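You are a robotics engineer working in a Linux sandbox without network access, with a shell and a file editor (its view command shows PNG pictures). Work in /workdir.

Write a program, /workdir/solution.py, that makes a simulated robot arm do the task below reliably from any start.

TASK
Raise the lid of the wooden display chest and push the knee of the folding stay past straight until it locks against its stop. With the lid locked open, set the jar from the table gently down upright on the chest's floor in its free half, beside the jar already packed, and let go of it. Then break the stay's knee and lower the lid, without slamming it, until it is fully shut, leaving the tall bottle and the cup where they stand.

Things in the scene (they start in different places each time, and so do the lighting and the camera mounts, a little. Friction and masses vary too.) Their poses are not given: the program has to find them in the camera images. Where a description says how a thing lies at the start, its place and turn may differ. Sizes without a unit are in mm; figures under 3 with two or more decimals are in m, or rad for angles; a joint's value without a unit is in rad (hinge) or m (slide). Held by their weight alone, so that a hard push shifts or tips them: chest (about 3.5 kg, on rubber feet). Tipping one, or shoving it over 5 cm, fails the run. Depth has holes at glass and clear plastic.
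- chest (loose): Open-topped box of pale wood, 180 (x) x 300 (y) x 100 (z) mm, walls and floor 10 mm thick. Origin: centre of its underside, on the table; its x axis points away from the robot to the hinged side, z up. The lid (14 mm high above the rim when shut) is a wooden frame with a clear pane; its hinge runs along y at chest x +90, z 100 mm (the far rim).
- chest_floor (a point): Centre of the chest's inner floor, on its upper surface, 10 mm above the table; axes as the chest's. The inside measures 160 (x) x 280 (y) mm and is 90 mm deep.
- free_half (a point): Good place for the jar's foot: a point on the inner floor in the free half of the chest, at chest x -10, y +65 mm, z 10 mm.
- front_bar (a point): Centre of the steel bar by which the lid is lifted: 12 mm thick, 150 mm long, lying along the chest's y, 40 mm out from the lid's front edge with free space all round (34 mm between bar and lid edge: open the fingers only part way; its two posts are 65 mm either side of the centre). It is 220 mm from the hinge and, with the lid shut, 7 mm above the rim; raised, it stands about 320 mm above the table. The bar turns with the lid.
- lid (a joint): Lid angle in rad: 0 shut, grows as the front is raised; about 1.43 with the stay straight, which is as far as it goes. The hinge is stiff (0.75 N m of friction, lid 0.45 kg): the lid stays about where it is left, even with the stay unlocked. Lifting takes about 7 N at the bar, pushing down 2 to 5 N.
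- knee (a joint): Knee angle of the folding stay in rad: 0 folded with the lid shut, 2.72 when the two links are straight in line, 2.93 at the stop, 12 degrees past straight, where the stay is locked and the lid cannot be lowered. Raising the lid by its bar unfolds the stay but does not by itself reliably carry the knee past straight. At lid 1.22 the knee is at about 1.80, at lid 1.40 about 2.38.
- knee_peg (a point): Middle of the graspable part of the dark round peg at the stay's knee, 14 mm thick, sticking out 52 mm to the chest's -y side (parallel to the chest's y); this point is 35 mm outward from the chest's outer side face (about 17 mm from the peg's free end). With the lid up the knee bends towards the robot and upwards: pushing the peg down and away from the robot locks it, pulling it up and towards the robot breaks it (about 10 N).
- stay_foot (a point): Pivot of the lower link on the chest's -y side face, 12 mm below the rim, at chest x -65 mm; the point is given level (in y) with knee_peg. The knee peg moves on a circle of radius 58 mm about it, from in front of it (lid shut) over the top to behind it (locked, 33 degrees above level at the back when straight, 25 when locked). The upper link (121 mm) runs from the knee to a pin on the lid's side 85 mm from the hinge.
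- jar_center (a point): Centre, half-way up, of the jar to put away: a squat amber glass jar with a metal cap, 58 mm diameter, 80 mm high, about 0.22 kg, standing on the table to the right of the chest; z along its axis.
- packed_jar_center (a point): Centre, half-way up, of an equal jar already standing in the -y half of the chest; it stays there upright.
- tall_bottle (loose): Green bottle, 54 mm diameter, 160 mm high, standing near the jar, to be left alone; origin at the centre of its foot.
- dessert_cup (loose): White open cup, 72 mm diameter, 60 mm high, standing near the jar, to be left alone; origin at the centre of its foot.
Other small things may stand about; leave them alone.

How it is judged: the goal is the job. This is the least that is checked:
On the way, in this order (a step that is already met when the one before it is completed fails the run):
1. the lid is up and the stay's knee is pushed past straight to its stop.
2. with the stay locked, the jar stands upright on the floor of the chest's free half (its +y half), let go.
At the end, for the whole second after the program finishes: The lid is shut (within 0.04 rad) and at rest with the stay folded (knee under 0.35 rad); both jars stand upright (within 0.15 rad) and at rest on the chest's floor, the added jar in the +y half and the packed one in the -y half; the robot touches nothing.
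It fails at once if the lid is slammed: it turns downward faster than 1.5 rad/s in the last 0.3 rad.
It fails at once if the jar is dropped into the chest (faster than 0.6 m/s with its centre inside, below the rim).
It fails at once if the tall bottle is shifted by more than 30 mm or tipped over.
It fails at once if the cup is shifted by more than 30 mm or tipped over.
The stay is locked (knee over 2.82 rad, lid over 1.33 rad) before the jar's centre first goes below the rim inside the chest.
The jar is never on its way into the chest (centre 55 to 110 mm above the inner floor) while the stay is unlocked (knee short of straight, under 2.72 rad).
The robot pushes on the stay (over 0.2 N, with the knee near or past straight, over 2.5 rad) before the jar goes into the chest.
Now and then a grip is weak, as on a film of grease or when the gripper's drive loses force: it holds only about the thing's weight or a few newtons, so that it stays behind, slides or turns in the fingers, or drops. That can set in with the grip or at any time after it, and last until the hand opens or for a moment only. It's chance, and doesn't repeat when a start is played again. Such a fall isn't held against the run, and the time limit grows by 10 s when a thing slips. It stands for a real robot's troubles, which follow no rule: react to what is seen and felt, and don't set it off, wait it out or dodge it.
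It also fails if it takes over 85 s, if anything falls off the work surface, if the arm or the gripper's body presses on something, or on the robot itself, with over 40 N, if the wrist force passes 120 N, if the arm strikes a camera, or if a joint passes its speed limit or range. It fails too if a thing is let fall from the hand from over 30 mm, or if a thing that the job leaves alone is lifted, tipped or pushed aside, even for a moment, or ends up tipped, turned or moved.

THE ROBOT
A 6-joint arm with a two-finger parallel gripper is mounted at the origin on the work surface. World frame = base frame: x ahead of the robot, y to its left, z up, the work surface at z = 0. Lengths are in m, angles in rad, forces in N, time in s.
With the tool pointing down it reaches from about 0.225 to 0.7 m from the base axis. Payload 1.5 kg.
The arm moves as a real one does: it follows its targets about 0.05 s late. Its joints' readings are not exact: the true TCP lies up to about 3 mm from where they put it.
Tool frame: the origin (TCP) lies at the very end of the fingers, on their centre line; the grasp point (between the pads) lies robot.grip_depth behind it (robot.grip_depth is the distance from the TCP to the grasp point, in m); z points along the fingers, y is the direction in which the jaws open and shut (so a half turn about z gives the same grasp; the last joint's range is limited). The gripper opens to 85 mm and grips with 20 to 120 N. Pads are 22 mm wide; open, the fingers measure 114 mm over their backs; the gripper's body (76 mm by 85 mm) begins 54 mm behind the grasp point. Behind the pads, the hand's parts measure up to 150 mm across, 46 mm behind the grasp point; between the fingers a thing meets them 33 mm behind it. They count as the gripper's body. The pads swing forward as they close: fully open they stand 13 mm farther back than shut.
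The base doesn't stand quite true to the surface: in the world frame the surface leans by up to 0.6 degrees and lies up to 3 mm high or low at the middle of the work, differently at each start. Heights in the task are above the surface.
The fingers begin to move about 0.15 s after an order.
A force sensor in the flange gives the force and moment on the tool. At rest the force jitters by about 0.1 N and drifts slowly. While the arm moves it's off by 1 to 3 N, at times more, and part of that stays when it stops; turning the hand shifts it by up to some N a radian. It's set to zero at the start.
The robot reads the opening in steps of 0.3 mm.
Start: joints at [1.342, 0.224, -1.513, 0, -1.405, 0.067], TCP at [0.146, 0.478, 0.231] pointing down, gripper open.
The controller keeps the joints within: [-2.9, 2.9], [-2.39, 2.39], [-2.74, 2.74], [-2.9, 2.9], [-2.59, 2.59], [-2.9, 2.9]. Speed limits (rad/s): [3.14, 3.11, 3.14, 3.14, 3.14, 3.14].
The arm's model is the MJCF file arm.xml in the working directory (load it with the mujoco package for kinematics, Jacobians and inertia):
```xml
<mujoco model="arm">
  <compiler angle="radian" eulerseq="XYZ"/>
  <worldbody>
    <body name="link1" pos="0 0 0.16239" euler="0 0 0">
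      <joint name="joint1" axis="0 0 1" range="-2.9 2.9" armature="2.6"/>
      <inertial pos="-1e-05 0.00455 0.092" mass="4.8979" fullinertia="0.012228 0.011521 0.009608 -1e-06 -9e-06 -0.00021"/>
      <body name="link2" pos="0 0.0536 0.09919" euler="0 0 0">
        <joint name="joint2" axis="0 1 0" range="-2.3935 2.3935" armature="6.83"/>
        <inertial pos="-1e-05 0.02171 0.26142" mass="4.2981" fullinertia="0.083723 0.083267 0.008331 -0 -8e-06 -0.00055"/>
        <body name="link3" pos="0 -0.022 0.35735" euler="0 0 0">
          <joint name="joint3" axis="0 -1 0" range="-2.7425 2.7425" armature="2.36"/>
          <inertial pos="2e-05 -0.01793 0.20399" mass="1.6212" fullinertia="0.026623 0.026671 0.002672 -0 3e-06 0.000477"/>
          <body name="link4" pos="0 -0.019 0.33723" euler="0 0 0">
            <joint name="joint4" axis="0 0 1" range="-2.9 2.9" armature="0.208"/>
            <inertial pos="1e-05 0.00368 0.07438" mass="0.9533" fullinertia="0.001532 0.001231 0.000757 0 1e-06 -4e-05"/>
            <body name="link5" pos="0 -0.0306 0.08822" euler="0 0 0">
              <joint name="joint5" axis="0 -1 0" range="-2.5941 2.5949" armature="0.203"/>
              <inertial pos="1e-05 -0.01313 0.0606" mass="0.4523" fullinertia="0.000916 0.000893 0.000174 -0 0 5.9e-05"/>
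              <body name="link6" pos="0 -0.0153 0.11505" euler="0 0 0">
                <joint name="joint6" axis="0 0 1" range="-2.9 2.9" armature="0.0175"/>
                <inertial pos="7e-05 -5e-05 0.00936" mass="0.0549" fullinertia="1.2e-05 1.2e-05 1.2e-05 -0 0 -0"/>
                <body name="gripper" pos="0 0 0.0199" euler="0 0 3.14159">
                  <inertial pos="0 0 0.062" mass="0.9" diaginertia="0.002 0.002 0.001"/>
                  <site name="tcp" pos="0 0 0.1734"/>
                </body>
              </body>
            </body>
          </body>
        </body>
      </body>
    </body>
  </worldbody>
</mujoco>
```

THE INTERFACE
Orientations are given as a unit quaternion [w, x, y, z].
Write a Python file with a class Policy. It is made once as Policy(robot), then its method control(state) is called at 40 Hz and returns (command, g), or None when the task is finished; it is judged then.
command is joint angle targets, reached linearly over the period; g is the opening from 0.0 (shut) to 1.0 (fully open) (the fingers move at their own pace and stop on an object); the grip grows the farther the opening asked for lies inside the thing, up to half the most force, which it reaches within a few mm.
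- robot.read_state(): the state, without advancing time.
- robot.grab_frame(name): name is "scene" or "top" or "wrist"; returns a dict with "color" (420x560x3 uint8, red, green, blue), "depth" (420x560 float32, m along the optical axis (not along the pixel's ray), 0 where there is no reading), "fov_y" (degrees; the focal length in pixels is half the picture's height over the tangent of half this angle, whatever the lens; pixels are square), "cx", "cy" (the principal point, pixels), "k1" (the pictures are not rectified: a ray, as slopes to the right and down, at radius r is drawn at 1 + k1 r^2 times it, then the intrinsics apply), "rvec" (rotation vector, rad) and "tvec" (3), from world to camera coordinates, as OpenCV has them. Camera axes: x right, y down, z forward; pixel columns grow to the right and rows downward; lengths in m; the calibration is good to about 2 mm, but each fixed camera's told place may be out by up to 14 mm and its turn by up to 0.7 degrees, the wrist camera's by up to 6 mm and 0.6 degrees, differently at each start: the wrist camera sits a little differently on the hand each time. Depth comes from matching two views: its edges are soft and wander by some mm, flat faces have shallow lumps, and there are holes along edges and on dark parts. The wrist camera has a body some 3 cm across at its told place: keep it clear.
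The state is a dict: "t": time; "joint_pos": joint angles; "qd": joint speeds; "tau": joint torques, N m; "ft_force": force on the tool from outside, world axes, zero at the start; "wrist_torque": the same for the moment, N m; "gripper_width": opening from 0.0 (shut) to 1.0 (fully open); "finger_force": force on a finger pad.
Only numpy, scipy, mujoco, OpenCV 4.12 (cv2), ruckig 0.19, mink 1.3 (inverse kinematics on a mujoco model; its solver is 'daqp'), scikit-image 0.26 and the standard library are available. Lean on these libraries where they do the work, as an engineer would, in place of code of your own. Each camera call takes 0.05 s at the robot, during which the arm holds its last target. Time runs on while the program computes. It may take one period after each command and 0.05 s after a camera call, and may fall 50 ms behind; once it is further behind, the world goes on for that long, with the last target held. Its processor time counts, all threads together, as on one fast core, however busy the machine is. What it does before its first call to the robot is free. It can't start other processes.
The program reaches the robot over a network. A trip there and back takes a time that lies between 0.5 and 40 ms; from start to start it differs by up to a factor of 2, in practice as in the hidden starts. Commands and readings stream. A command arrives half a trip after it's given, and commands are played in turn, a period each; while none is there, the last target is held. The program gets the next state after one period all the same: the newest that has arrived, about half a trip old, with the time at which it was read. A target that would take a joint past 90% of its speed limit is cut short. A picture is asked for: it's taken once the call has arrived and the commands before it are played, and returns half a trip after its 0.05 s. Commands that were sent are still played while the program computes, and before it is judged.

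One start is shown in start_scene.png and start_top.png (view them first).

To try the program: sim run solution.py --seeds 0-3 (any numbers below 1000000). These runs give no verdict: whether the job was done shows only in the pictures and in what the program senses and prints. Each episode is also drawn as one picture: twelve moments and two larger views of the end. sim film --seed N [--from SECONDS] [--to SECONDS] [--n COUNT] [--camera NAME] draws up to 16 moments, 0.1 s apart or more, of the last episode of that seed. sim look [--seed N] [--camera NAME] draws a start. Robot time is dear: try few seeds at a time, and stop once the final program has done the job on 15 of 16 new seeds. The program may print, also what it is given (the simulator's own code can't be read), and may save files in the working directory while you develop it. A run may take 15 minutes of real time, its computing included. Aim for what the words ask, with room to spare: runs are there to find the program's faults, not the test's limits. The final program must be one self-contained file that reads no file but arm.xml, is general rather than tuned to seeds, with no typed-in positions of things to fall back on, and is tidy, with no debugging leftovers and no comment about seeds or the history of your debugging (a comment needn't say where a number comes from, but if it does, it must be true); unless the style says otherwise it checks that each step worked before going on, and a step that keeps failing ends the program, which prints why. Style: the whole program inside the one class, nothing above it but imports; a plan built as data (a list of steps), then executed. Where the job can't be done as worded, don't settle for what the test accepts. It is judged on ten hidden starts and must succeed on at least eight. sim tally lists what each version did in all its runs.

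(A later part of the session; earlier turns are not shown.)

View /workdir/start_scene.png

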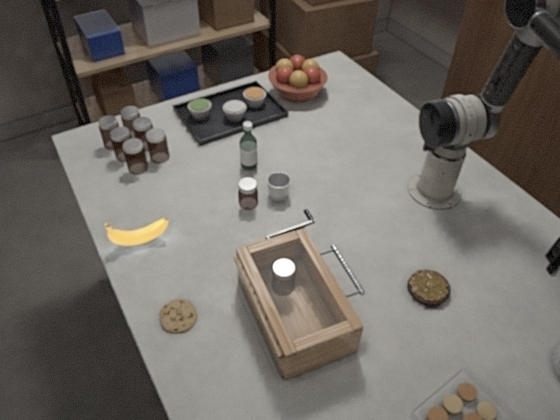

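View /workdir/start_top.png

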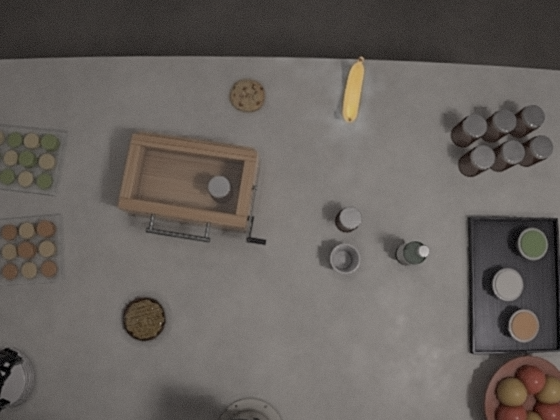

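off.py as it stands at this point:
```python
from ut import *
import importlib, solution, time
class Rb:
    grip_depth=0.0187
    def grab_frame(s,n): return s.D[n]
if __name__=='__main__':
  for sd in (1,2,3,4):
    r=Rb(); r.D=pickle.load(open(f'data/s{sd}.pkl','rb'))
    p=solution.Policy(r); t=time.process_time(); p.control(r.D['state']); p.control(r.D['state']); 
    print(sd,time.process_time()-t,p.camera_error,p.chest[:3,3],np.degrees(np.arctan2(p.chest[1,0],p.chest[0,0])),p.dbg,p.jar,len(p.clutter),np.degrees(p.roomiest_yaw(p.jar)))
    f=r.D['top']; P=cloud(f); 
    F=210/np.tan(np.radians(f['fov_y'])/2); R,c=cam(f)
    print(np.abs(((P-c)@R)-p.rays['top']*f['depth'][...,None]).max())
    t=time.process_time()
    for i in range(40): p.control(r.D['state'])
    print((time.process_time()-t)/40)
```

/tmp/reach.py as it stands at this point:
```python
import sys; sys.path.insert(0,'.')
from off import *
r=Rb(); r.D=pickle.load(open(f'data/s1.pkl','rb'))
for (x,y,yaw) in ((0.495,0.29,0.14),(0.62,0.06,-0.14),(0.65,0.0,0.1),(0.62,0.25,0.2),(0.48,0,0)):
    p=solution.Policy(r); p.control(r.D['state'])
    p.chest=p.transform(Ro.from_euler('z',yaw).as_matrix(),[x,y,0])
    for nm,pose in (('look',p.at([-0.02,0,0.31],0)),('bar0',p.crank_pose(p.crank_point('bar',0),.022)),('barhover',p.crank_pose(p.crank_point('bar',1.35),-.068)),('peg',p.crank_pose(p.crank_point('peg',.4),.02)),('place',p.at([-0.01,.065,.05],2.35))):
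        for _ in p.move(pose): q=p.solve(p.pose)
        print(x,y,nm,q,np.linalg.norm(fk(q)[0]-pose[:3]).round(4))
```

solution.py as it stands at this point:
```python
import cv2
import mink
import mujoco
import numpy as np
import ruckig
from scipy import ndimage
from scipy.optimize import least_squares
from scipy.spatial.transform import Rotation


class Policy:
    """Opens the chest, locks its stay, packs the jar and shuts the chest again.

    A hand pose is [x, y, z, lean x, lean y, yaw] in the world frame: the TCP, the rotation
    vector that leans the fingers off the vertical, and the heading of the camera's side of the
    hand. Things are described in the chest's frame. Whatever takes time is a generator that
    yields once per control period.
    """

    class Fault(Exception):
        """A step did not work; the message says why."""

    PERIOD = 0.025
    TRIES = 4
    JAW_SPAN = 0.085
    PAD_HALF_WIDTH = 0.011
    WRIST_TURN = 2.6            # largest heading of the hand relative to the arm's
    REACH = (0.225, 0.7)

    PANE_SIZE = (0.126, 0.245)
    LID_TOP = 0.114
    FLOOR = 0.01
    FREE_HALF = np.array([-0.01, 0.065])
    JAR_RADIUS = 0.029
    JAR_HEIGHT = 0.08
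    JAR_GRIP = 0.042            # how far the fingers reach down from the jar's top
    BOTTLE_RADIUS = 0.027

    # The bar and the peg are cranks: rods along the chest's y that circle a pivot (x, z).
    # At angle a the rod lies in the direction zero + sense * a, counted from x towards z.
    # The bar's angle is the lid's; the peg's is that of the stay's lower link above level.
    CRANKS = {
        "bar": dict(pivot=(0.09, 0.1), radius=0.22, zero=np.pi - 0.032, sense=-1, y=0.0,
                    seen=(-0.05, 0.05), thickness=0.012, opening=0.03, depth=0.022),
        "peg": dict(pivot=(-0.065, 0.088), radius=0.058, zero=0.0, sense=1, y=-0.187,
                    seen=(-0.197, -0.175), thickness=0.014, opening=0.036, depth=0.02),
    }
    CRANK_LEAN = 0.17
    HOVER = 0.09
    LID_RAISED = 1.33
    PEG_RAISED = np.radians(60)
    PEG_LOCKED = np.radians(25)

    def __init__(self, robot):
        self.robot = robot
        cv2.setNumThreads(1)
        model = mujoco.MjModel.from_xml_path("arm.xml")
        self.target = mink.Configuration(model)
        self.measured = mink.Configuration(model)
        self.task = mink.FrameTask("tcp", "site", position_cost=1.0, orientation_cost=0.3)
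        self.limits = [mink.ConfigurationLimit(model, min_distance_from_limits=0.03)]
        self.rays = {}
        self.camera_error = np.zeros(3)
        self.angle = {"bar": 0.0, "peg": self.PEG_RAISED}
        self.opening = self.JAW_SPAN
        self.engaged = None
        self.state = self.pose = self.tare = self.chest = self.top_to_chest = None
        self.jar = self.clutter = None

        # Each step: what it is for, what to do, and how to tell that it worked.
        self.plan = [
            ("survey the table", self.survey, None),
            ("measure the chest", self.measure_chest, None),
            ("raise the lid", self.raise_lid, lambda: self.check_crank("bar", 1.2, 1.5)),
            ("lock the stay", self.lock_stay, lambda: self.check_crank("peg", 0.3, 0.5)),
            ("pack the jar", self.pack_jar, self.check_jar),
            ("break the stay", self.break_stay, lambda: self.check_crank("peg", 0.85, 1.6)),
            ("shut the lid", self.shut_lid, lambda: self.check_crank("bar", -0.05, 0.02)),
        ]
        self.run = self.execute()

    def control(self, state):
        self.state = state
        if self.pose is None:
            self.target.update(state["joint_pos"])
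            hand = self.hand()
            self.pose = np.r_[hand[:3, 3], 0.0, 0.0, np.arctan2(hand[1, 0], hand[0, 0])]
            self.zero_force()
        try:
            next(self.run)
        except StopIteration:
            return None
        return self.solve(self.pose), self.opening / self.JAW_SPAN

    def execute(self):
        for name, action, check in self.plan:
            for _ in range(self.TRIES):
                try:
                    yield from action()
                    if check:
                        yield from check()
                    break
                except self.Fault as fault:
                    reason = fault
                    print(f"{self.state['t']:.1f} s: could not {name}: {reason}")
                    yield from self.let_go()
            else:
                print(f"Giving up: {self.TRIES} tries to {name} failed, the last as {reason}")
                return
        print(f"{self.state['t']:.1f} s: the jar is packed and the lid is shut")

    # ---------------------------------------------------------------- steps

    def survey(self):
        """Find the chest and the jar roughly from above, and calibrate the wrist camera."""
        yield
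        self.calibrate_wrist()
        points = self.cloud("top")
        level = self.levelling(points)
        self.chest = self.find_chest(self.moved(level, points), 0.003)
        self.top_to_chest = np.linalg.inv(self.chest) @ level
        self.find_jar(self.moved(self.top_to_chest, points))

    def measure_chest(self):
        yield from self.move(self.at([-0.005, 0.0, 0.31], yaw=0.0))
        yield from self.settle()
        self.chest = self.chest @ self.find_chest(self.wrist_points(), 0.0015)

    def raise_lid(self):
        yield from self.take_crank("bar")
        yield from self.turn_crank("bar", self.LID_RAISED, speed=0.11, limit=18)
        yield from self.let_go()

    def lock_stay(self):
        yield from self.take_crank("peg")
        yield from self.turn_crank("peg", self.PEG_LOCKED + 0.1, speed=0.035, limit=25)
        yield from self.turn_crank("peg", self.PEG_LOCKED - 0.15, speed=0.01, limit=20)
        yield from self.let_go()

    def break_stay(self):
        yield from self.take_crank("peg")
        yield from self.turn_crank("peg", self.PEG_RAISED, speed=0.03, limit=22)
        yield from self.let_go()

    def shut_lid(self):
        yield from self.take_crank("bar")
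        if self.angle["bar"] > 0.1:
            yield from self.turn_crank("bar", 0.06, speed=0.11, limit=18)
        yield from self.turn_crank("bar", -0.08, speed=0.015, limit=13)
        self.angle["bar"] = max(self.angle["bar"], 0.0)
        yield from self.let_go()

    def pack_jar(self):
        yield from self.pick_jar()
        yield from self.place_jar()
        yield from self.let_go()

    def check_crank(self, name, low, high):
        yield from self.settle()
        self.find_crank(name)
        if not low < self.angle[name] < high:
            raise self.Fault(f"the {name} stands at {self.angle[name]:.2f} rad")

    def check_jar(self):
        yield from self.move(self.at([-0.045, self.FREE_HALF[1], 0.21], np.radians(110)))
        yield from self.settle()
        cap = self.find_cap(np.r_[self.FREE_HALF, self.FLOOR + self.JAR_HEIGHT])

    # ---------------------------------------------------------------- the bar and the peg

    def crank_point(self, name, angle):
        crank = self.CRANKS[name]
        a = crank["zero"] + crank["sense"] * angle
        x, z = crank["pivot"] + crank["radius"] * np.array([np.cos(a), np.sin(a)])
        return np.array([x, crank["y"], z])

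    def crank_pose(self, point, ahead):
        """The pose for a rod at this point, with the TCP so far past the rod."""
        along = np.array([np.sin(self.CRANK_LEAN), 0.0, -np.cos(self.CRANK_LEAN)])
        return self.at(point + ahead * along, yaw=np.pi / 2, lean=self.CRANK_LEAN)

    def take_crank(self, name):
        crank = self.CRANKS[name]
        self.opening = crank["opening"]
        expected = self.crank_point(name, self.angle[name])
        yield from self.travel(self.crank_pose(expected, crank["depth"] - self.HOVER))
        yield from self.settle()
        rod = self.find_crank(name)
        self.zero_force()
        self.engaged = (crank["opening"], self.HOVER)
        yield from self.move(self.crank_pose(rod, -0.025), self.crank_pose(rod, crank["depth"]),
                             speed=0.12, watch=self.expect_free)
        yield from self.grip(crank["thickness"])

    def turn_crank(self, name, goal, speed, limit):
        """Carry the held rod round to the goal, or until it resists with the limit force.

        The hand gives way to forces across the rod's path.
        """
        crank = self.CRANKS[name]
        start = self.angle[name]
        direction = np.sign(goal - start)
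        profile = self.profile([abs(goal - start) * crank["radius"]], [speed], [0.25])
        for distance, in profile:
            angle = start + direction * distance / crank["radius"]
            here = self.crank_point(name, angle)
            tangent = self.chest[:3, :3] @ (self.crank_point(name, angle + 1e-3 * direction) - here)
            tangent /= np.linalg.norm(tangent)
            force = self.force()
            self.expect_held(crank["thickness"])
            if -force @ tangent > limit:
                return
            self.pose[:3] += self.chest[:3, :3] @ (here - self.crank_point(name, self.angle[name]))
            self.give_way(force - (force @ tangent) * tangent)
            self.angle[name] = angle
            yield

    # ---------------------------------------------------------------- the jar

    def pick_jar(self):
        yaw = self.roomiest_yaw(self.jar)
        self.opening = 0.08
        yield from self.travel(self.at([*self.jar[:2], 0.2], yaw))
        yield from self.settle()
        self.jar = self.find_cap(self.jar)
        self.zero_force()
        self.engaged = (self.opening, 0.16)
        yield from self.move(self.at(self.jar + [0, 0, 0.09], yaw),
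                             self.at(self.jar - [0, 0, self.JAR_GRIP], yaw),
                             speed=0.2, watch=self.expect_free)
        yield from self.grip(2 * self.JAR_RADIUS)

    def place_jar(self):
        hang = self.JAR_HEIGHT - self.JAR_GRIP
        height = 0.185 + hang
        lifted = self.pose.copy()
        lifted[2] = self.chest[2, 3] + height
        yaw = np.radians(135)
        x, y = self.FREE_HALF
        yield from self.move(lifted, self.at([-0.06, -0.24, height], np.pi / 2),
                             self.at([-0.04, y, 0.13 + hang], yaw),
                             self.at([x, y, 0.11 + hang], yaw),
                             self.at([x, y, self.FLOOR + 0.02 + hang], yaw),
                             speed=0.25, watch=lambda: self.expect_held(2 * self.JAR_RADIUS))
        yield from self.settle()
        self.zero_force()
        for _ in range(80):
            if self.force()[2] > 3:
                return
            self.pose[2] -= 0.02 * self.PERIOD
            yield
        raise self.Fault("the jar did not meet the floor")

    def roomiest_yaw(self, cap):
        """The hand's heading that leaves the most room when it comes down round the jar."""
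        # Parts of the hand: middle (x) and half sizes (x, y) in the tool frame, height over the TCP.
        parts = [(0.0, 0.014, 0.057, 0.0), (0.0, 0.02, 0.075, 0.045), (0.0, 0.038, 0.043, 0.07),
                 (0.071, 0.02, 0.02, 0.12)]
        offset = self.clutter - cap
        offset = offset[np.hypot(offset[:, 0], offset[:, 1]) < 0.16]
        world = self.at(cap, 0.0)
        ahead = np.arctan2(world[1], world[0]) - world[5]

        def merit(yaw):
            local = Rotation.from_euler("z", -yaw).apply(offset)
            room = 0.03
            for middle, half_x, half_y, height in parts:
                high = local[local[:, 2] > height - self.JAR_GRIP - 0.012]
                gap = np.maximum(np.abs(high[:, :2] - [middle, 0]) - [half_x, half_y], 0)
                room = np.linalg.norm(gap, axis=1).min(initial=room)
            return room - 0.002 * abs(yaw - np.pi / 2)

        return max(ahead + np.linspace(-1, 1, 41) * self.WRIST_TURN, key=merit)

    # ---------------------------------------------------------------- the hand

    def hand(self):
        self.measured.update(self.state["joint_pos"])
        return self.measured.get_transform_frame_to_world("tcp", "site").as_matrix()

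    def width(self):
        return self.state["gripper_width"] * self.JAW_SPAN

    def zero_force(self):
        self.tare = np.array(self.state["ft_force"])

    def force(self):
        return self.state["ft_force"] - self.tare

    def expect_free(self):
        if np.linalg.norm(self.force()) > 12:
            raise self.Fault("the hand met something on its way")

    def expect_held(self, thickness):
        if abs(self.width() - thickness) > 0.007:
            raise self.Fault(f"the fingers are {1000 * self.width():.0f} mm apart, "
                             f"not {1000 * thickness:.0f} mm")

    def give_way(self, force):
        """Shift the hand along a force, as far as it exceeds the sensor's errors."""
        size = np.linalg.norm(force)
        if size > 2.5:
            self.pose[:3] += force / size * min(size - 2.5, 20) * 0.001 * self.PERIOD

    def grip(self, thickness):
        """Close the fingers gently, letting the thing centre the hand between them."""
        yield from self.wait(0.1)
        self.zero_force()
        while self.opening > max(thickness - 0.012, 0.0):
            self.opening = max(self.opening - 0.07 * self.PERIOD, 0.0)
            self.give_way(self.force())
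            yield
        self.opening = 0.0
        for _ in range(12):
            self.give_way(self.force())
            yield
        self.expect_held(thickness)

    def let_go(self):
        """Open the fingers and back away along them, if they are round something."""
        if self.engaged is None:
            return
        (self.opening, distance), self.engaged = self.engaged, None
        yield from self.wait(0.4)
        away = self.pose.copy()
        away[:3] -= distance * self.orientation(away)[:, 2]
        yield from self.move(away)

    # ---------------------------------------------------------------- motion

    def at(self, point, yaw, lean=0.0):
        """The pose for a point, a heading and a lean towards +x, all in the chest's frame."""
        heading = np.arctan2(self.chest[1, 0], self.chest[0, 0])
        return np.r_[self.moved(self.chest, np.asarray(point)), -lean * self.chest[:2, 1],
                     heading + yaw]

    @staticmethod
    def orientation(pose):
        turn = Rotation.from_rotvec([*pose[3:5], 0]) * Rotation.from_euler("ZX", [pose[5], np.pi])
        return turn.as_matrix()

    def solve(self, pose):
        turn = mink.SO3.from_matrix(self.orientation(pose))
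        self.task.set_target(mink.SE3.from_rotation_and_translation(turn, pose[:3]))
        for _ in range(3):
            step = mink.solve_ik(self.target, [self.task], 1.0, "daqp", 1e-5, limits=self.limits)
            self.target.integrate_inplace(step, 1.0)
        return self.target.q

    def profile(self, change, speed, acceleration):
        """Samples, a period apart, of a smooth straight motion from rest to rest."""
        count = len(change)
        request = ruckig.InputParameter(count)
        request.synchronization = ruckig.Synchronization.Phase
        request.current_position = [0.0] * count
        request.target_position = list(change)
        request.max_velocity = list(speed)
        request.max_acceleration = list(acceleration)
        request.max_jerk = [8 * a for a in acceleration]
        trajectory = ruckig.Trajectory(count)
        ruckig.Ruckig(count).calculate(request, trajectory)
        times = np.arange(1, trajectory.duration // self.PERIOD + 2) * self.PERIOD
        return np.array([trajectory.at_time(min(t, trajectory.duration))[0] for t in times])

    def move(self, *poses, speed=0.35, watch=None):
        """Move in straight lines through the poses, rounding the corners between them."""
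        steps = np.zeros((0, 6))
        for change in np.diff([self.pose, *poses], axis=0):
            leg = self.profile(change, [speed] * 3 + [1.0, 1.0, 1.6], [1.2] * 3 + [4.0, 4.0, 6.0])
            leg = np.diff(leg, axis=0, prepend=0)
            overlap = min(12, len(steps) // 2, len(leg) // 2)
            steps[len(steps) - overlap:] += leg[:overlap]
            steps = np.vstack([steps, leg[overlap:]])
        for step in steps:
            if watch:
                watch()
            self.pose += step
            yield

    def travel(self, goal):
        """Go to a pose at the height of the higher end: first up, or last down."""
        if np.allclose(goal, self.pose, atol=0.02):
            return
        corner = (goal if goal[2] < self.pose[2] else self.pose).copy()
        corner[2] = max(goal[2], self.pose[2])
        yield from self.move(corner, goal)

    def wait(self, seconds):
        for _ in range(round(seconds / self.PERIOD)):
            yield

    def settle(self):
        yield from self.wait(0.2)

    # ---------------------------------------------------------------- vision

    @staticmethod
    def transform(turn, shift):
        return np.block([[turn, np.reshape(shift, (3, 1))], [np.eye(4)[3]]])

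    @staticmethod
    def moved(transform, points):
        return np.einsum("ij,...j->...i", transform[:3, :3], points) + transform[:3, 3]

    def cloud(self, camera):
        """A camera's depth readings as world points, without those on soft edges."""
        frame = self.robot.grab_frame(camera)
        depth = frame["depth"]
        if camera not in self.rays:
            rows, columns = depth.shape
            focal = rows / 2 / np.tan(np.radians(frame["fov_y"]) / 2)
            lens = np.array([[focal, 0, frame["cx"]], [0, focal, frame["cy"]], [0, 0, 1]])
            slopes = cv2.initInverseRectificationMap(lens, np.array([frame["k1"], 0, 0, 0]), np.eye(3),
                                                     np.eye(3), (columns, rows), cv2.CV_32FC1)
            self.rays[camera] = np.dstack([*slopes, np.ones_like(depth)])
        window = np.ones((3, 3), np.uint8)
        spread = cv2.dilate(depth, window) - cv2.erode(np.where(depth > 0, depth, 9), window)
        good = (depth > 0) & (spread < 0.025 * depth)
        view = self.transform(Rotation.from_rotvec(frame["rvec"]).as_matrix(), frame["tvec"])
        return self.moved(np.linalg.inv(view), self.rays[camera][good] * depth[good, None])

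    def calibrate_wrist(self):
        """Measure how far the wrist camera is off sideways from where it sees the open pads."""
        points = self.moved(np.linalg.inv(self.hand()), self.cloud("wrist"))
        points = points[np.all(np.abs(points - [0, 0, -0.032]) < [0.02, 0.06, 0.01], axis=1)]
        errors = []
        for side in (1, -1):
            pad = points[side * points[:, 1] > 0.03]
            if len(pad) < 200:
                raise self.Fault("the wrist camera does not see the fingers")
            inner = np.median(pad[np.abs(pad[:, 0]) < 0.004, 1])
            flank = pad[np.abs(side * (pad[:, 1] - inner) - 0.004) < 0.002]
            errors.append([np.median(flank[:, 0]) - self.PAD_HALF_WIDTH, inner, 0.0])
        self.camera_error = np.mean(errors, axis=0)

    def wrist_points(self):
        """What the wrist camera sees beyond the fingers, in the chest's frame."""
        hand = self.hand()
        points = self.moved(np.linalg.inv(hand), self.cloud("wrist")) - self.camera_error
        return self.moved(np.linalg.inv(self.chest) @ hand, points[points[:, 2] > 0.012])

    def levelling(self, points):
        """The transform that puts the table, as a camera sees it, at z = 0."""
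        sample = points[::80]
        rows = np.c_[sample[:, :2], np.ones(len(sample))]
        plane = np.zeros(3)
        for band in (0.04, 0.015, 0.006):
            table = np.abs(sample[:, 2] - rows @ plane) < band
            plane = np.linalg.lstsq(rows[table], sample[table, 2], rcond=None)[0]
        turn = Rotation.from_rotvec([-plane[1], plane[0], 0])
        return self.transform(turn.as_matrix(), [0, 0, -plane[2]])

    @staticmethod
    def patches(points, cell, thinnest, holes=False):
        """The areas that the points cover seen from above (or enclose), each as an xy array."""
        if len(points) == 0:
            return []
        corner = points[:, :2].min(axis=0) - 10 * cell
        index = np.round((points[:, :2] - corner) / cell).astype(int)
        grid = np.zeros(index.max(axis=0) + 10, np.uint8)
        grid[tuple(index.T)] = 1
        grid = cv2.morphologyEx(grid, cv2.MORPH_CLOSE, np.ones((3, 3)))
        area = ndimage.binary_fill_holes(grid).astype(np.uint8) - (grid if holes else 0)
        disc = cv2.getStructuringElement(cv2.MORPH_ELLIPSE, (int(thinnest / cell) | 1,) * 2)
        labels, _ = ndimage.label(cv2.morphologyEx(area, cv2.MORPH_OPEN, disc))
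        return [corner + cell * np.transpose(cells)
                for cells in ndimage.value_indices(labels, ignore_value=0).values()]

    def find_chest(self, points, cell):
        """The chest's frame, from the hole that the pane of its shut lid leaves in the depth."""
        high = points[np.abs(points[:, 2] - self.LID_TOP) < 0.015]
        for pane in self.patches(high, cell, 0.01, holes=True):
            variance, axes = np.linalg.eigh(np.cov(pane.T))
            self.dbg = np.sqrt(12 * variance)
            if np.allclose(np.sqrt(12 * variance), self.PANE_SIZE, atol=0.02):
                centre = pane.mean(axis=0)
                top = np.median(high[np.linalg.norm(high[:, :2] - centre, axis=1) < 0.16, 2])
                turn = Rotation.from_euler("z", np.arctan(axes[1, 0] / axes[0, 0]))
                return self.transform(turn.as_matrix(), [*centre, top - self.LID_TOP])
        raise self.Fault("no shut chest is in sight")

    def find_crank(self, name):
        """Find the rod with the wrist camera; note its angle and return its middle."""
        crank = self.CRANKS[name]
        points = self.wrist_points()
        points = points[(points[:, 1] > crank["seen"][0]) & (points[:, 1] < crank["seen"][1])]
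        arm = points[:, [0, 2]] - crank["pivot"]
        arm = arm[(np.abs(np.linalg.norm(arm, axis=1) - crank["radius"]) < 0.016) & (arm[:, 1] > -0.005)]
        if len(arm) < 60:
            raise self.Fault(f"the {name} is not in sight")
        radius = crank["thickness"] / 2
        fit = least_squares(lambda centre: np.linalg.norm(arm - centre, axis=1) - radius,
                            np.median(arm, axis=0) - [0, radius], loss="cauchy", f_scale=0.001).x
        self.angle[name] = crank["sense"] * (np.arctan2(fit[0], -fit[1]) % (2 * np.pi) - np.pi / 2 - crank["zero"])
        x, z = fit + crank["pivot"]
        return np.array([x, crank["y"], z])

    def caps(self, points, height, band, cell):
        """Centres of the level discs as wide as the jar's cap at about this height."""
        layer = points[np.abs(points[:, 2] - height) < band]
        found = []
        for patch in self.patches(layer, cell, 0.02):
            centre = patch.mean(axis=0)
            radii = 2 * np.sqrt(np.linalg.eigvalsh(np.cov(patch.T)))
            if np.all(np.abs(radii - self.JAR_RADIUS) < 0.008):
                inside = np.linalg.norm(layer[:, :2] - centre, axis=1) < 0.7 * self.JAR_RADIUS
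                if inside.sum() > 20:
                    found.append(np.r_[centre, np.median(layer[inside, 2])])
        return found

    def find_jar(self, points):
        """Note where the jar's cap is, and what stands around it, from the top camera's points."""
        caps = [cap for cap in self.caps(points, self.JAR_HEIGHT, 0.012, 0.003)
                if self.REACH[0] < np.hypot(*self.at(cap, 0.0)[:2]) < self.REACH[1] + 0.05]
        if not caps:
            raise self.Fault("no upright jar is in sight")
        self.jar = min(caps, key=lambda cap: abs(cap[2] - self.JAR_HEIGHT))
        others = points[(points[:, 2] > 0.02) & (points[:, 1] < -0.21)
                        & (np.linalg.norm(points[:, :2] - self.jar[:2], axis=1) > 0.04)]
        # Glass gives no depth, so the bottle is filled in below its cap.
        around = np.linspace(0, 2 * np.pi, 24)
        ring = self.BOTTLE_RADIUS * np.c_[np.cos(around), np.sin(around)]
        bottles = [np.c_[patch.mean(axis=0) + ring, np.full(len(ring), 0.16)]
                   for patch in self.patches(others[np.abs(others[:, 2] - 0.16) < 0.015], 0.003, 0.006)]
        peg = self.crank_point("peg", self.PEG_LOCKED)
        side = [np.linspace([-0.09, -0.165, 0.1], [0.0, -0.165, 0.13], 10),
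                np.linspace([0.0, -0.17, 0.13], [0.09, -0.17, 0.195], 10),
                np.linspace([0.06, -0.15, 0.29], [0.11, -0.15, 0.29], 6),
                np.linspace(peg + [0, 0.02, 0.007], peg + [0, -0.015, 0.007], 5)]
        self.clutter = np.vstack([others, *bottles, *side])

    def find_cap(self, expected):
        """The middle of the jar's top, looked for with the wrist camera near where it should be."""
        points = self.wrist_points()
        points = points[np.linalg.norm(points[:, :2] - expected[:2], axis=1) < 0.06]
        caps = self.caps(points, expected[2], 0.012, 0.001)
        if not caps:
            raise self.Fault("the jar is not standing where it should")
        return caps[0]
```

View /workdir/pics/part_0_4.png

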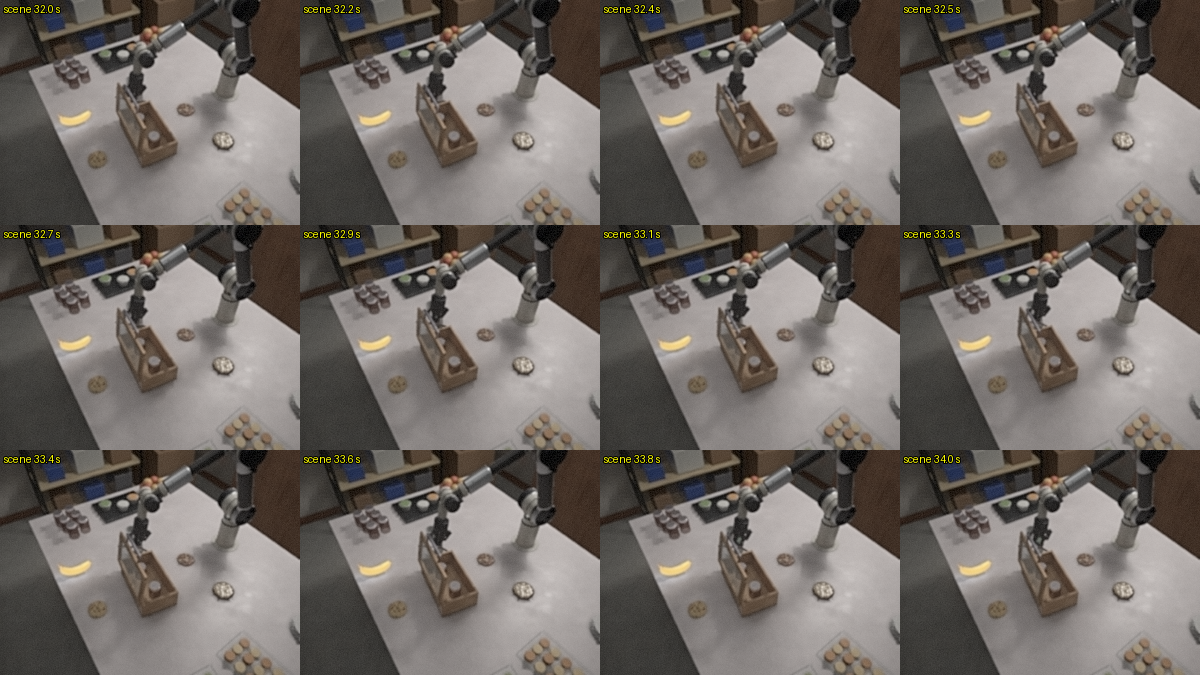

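```bash
cd /workdir; python - <<'E'
s=open('solution.py').read()
def rep(a,b,n=1):
    global s
    assert s.count(a)>=1,a
    s=s.replace(a,b)
def between(a,b,new):
    global s
    i=s.index(a); j=s.index(b,i); s=s[:i]+new+s[j:]
between("    # The bar and the peg are cranks","    def __init__",'''    # The bar and the peg are cranks: rods along the chest's y that circle a pivot (x, z).
    # At angle a the rod lies in the direction zero + sense * a, counted from x towards z.
    # The bar's angle is the lid's; the peg's is that of the stay's lower link above level.
    # The hand leans by lean[0] + lean[1] * a. It turns with the peg: friction on so short a
    # crank would call for a pull that lifts the chest's side.
    CRANKS = {
        "bar": dict(pivot=(0.09, 0.1), radius=0.22, zero=np.pi - 0.032, sense=-1, y=0.0,
                    seen=(-0.05, 0.05), thickness=0.012, opening=0.03, depth=0.022, lean=(0.17, 0)),
        "peg": dict(pivot=(-0.065, 0.088), radius=0.058, zero=0.0, sense=1, y=-0.187,
                    seen=(-0.197, -0.175), thickness=0.014, opening=0.036, depth=0.02, lean=(-0.38, 1)),
    }
    HOVER = 0.09
    LID_RAISED = 1.36
    PEG_RAISED = np.radians(55)
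    PEG_LOCKED = np.radians(25)

''')
between("    def measure_chest","    def pack_jar",'''    def measure_chest(self):
        yield from self.move(self.at([-0.005, 0.0, 0.31], yaw=0.0))
        yield from self.settle()
        self.chest = self.chest @ self.find_chest(self.wrist_points(), 0.0015)

    def measure_bar(self):
        """Trim the chest's frame by the shut lid's bar, seen as the rods will be from now on."""
        yield from self.hover("bar")
        error = self.find_crank("bar") - self.crank_point("bar", 0.0)
        self.angle["bar"] = 0.0
        if np.linalg.norm(error) > 0.012:
            raise self.Fault("the bar is not where a shut lid has it")
        self.chest = self.chest @ self.transform(np.eye(3), error)

    def raise_lid(self):
        yield from self.take_crank("bar")
        yield from self.turn_crank("bar", self.LID_RAISED, speed=0.11, limit=18)

    def lock_stay(self):
        yield from self.take_crank("peg")
        if self.angle["peg"] > self.PEG_LOCKED + 0.1:
            yield from self.turn_crank("peg", self.PEG_LOCKED + 0.05, speed=0.03, limit=25)
        stopped = yield from self.turn_crank("peg", self.PEG_LOCKED - 0.15, speed=0.008, limit=20)
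        self.angle["peg"] = max(self.angle["peg"], self.PEG_LOCKED)
        if not stopped:
            raise self.Fault("the knee's stop was not felt")

    def break_stay(self):
        yield from self.take_crank("peg")
        yield from self.turn_crank("peg", self.PEG_RAISED, speed=0.02, limit=22)

    def shut_lid(self):
        yield from self.take_crank("bar")
        if self.angle["bar"] > 0.1:
            yield from self.turn_crank("bar", 0.03, speed=0.11, limit=18)
        yield from self.turn_crank("bar", -0.08, speed=0.015, limit=12)
        self.angle["bar"] = max(self.angle["bar"], 0.0)

''')
rep('''        yield from self.place_jar()
        yield from self.let_go()
''','''        yield from self.place_jar()
''')
rep('''                    yield from action()
''','''                    yield from action()
                    yield from self.let_go()
''')
rep('''            ("raise the lid"''','''            ("measure the bar", self.measure_bar, None),
            ("raise the lid"''')
rep('"peg", 0.3, 0.5)','"peg", 0.3, 0.51)')
rep('"peg", 0.85, 1.6)','"peg", 0.82, 1.6)')
between("    def crank_pose","    # ---------------------------------------------------------------- the jar",'''    def crank_pose(self, name, angle, back=0.0, rod=None):
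        """The pose that holds the rod at this angle, or stands so far back from holding it."""
        crank = self.CRANKS[name]
        rod = self.crank_point(name, angle) if rod is None else rod
        lean = min(crank["lean"][0] + crank["lean"][1] * angle, 0.7)
        along = np.array([np.sin(lean), 0.0, -np.cos(lean)])
        return self.at(rod + (crank["depth"] - back) * along, np.pi / 2, lean)

    def hover(self, name):
        self.opening = self.CRANKS[name]["opening"]
        yield from self.travel(self.crank_pose(name, self.angle[name], self.HOVER))
        yield from self.settle()

    def take_crank(self, name):
        crank = self.CRANKS[name]
        yield from self.hover(name)
        rod = self.find_crank(name)
        self.zero_force()
        self.engaged = (crank["opening"], self.HOVER)
        way_in = [self.crank_pose(name, self.angle[name], back, rod) for back in (0.055, 0.0)]
        yield from self.move(*way_in, speed=0.12, watch=self.expect_free)
        yield from self.grip(crank["thickness"])

    def turn_crank(self, name, goal, speed, limit):
        """Carry the held rod round to the goal, giving way to forces across its path.

        Returns True if it stopped short because the rod resisted with the limit force.
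        """
        crank = self.CRANKS[name]
        start = self.angle[name]
        direction = np.sign(goal - start)
        for distance, in self.profile([abs(goal - start) * crank["radius"]], [speed], [0.25]):
            angle = start + direction * distance / crank["radius"]
            chord = self.crank_point(name, angle + 0.01 * direction) - self.crank_point(name, angle)
            tangent = self.chest[:3, :3] @ chord / np.linalg.norm(chord)
            force = self.force()
            self.expect_held(crank["thickness"])
            if -force @ tangent > limit:
                return True
            self.pose += self.crank_pose(name, angle) - self.crank_pose(name, self.angle[name])
            self.give_way(force - (force @ tangent) * tangent)
            self.angle[name] = angle
            yield
        return False

''')
between("    def place_jar","    def roomiest_yaw",'''    def place_jar(self):
        hang = self.JAR_HEIGHT - self.JAR_GRIP
        height = 0.195 + hang
        lifted = self.pose.copy()
        lifted[2] = self.chest[2, 3] + height
        yaw = np.radians(135)
        x, y = self.FREE_HALF
        yield from self.move(lifted, self.at([-0.06, -0.24, height], np.pi / 2),
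                             self.at([-0.04, y, 0.13 + hang], yaw),
                             self.at([x, y, 0.11 + hang], yaw),
                             self.at([x, y, self.FLOOR + 0.04 + hang], yaw),
                             speed=0.25, watch=lambda: self.expect_held(2 * self.JAR_RADIUS))
        yield from self.wait(0.15)
        yield from self.set_down(self.FLOOR + hang)

    def set_down(self, height):
        """Lower the jar until it is felt to stand, which should be with the TCP at this height."""
        self.zero_force()
        while (left := self.pose[2] - self.chest[2, 3] - height) > -0.008:
            if self.force()[2] > 3.5:
                self.pose[2] = self.hand()[2, 3]
                return
            self.pose[2] -= np.clip(5 * left, 0.01, 0.04) * self.PERIOD
            yield

''')
rep("self.at([*self.jar[:2], 0.2], yaw)","self.at([*self.jar[:2], 0.21], yaw)")
rep("self.engaged = (self.opening, 0.16)","self.engaged = (self.opening, 0.17)")
open('solution.py','w').write(s)
E
cat > /tmp/reach.py <<'E'
import sys; sys.path.insert(0,'.')
from off import *
r=Rb(); r.D=pickle.load(open(f'data/s1.pkl','rb'))
for (x,y,yaw) in ((0.495,0.29,0.14),(0.62,0.06,-0.14),(0.65,0.0,0.1),(0.5,0.25,-0.1),(0.5,0,0.15)):
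    p=solution.Policy(r); p.control(r.D['state'])
    p.chest=p.transform(Ro.from_euler('z',yaw).as_matrix(),[x,y,0]); q0=p.solve(p.pose)
    for nm,pose in (('barhover',p.crank_pose('bar',1.35,.09)),('pegh',p.crank_pose('peg',1.1,.09)),('peg',p.crank_pose('peg',1.1)),('peg',p.crank_pose('peg',.4))):
        v=0
        for _ in p.travel(pose): q=p.solve(p.pose); v=np.maximum(v,abs(q-q0)*40); q0=q
        print(x,y,nm,q,np.linalg.norm(fk(q)[0]-pose[:3]).round(4),v)
E
python /tmp/reach.py
```

```text
0.495 0.29 barhover [ 0.5994  0.4181 -0.9263 -0.0753 -1.6443 -1.1227] 0.0 [0.7163 0.44   0.8611 0.1263 0.8256 1.1257]
0.495 0.29 pegh [ 0.3876 -0.4239 -2.4115 -0.3398 -0.4934 -1.078 ] 0.0 [0.4622 1.6164 2.016  0.3346 1.2399 0.4032]
0.495 0.29 peg [ 0.3227 -0.0931 -2.3731 -0.6089 -0.2061 -0.8315] 0.0 [0.1582 0.69   0.4976 1.0358 0.7083 1.0292]
0.495 0.29 peg [ 0.2653  0.3856 -1.6585 -0.0028 -1.0777 -1.4442] 0.0 [0.1249 0.7719 1.0996 1.7831 1.454  1.7587]
0.62 0.06 barhover [ 0.1569  0.6032 -0.6597 -0.05   -1.7159 -1.2852] 0.0 [0.94   0.8582 1.1739 0.1092 0.8256 1.0536]
0.62 0.06 pegh [-0.1641 -0.1662 -2.1827  0.0376 -0.4256 -1.6235] 0.0 [0.784  1.7723 2.4647 0.4441 1.637  0.8402]
0.62 0.06 peg [-0.1606  0.1184 -2.0924  0.0578 -0.2313 -1.6428] 0.0 [0.0127 0.5826 0.5367 0.0867 0.5838 0.0904]
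0.62 0.06 peg [-0.1532  0.5782 -1.3831  0.0003 -1.1603 -1.5841] 0.0 [0.0125 0.7762 1.2008 0.1681 1.5136 0.1714]
0.65 0.0 barhover [ 0.0501  0.7382 -0.4433  0.0086 -1.7903 -1.6181] 0.0 [1.0005 1.0763 1.566  0.0896 0.8256 1.2578]
0.65 0.0 pegh [-0.4473  0.1637 -1.7962  0.5916 -0.6449 -2.4997] 0.0 [0.9709 1.4352 2.1569 0.9531 1.5413 1.2767]
0.65 0.0 peg [-0.3898  0.3839 -1.6979  0.6617 -0.5158 -2.5535] 0.0 [0.2212 0.4361 0.5073 0.4232 0.3719 0.5114]
0.65 0.0 peg [-0.2315  0.8328 -0.9822  0.0067 -1.3078 -1.904 ] 0.0 [0.2716 0.8157 1.3345 1.4981 1.4309 1.5467]
0.5 0.25 barhover [ 0.5388  0.3728 -0.9894 -0.1013 -1.6421 -0.9461] 0.0 [0.7641 0.4297 0.8611 0.1419 0.8256 0.954 ]
0.5 0.25 pegh [ 0.5398 -0.5406 -2.5085 -0.6505 -0.6882 -0.522 ] 0.0 [0.0986 1.736  2.1264 0.5976 1.1597 0.6287]
0.5 0.25 peg [ 0.3716 -0.2083 -2.496  -0.9727 -0.362  -0.2577] 0.0 [0.4436 0.6775 0.4203 1.1387 0.6398 1.1606]
0.5 0.25 peg [ 0.2117  0.2714 -1.8082 -0.0071 -1.043  -1.2556] 0.0 [0.3141 0.7621 1.0869 2.4056 1.1873 2.4314]
0.5 0 barhover [ 0.0641  0.1832 -1.211   0.0145 -1.578  -1.6554] 0.0 [1.1051 0.6243 0.8611 0.1232 0.8256 1.4281]
0.5 0 pegh [-0.6744 -0.1331 -2.0865  0.7136 -0.8075 -2.8011] 0.0 [1.453  1.0032 1.1492 1.2219 0.9364 1.6941]
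0.5 0 peg [-0.5634  0.095  -2.0376  0.8142 -0.6093 -2.87  ] 0.0011 [0.3997 0.3956 0.357  0.5058 0.3839 0.6648]
0.5 0 peg [-0.2906  0.4608 -1.553   0.0095 -1.1097 -2.0155] 0.0 [0.5083 0.646  0.8983 1.7792 1.0837 1.9384]
```

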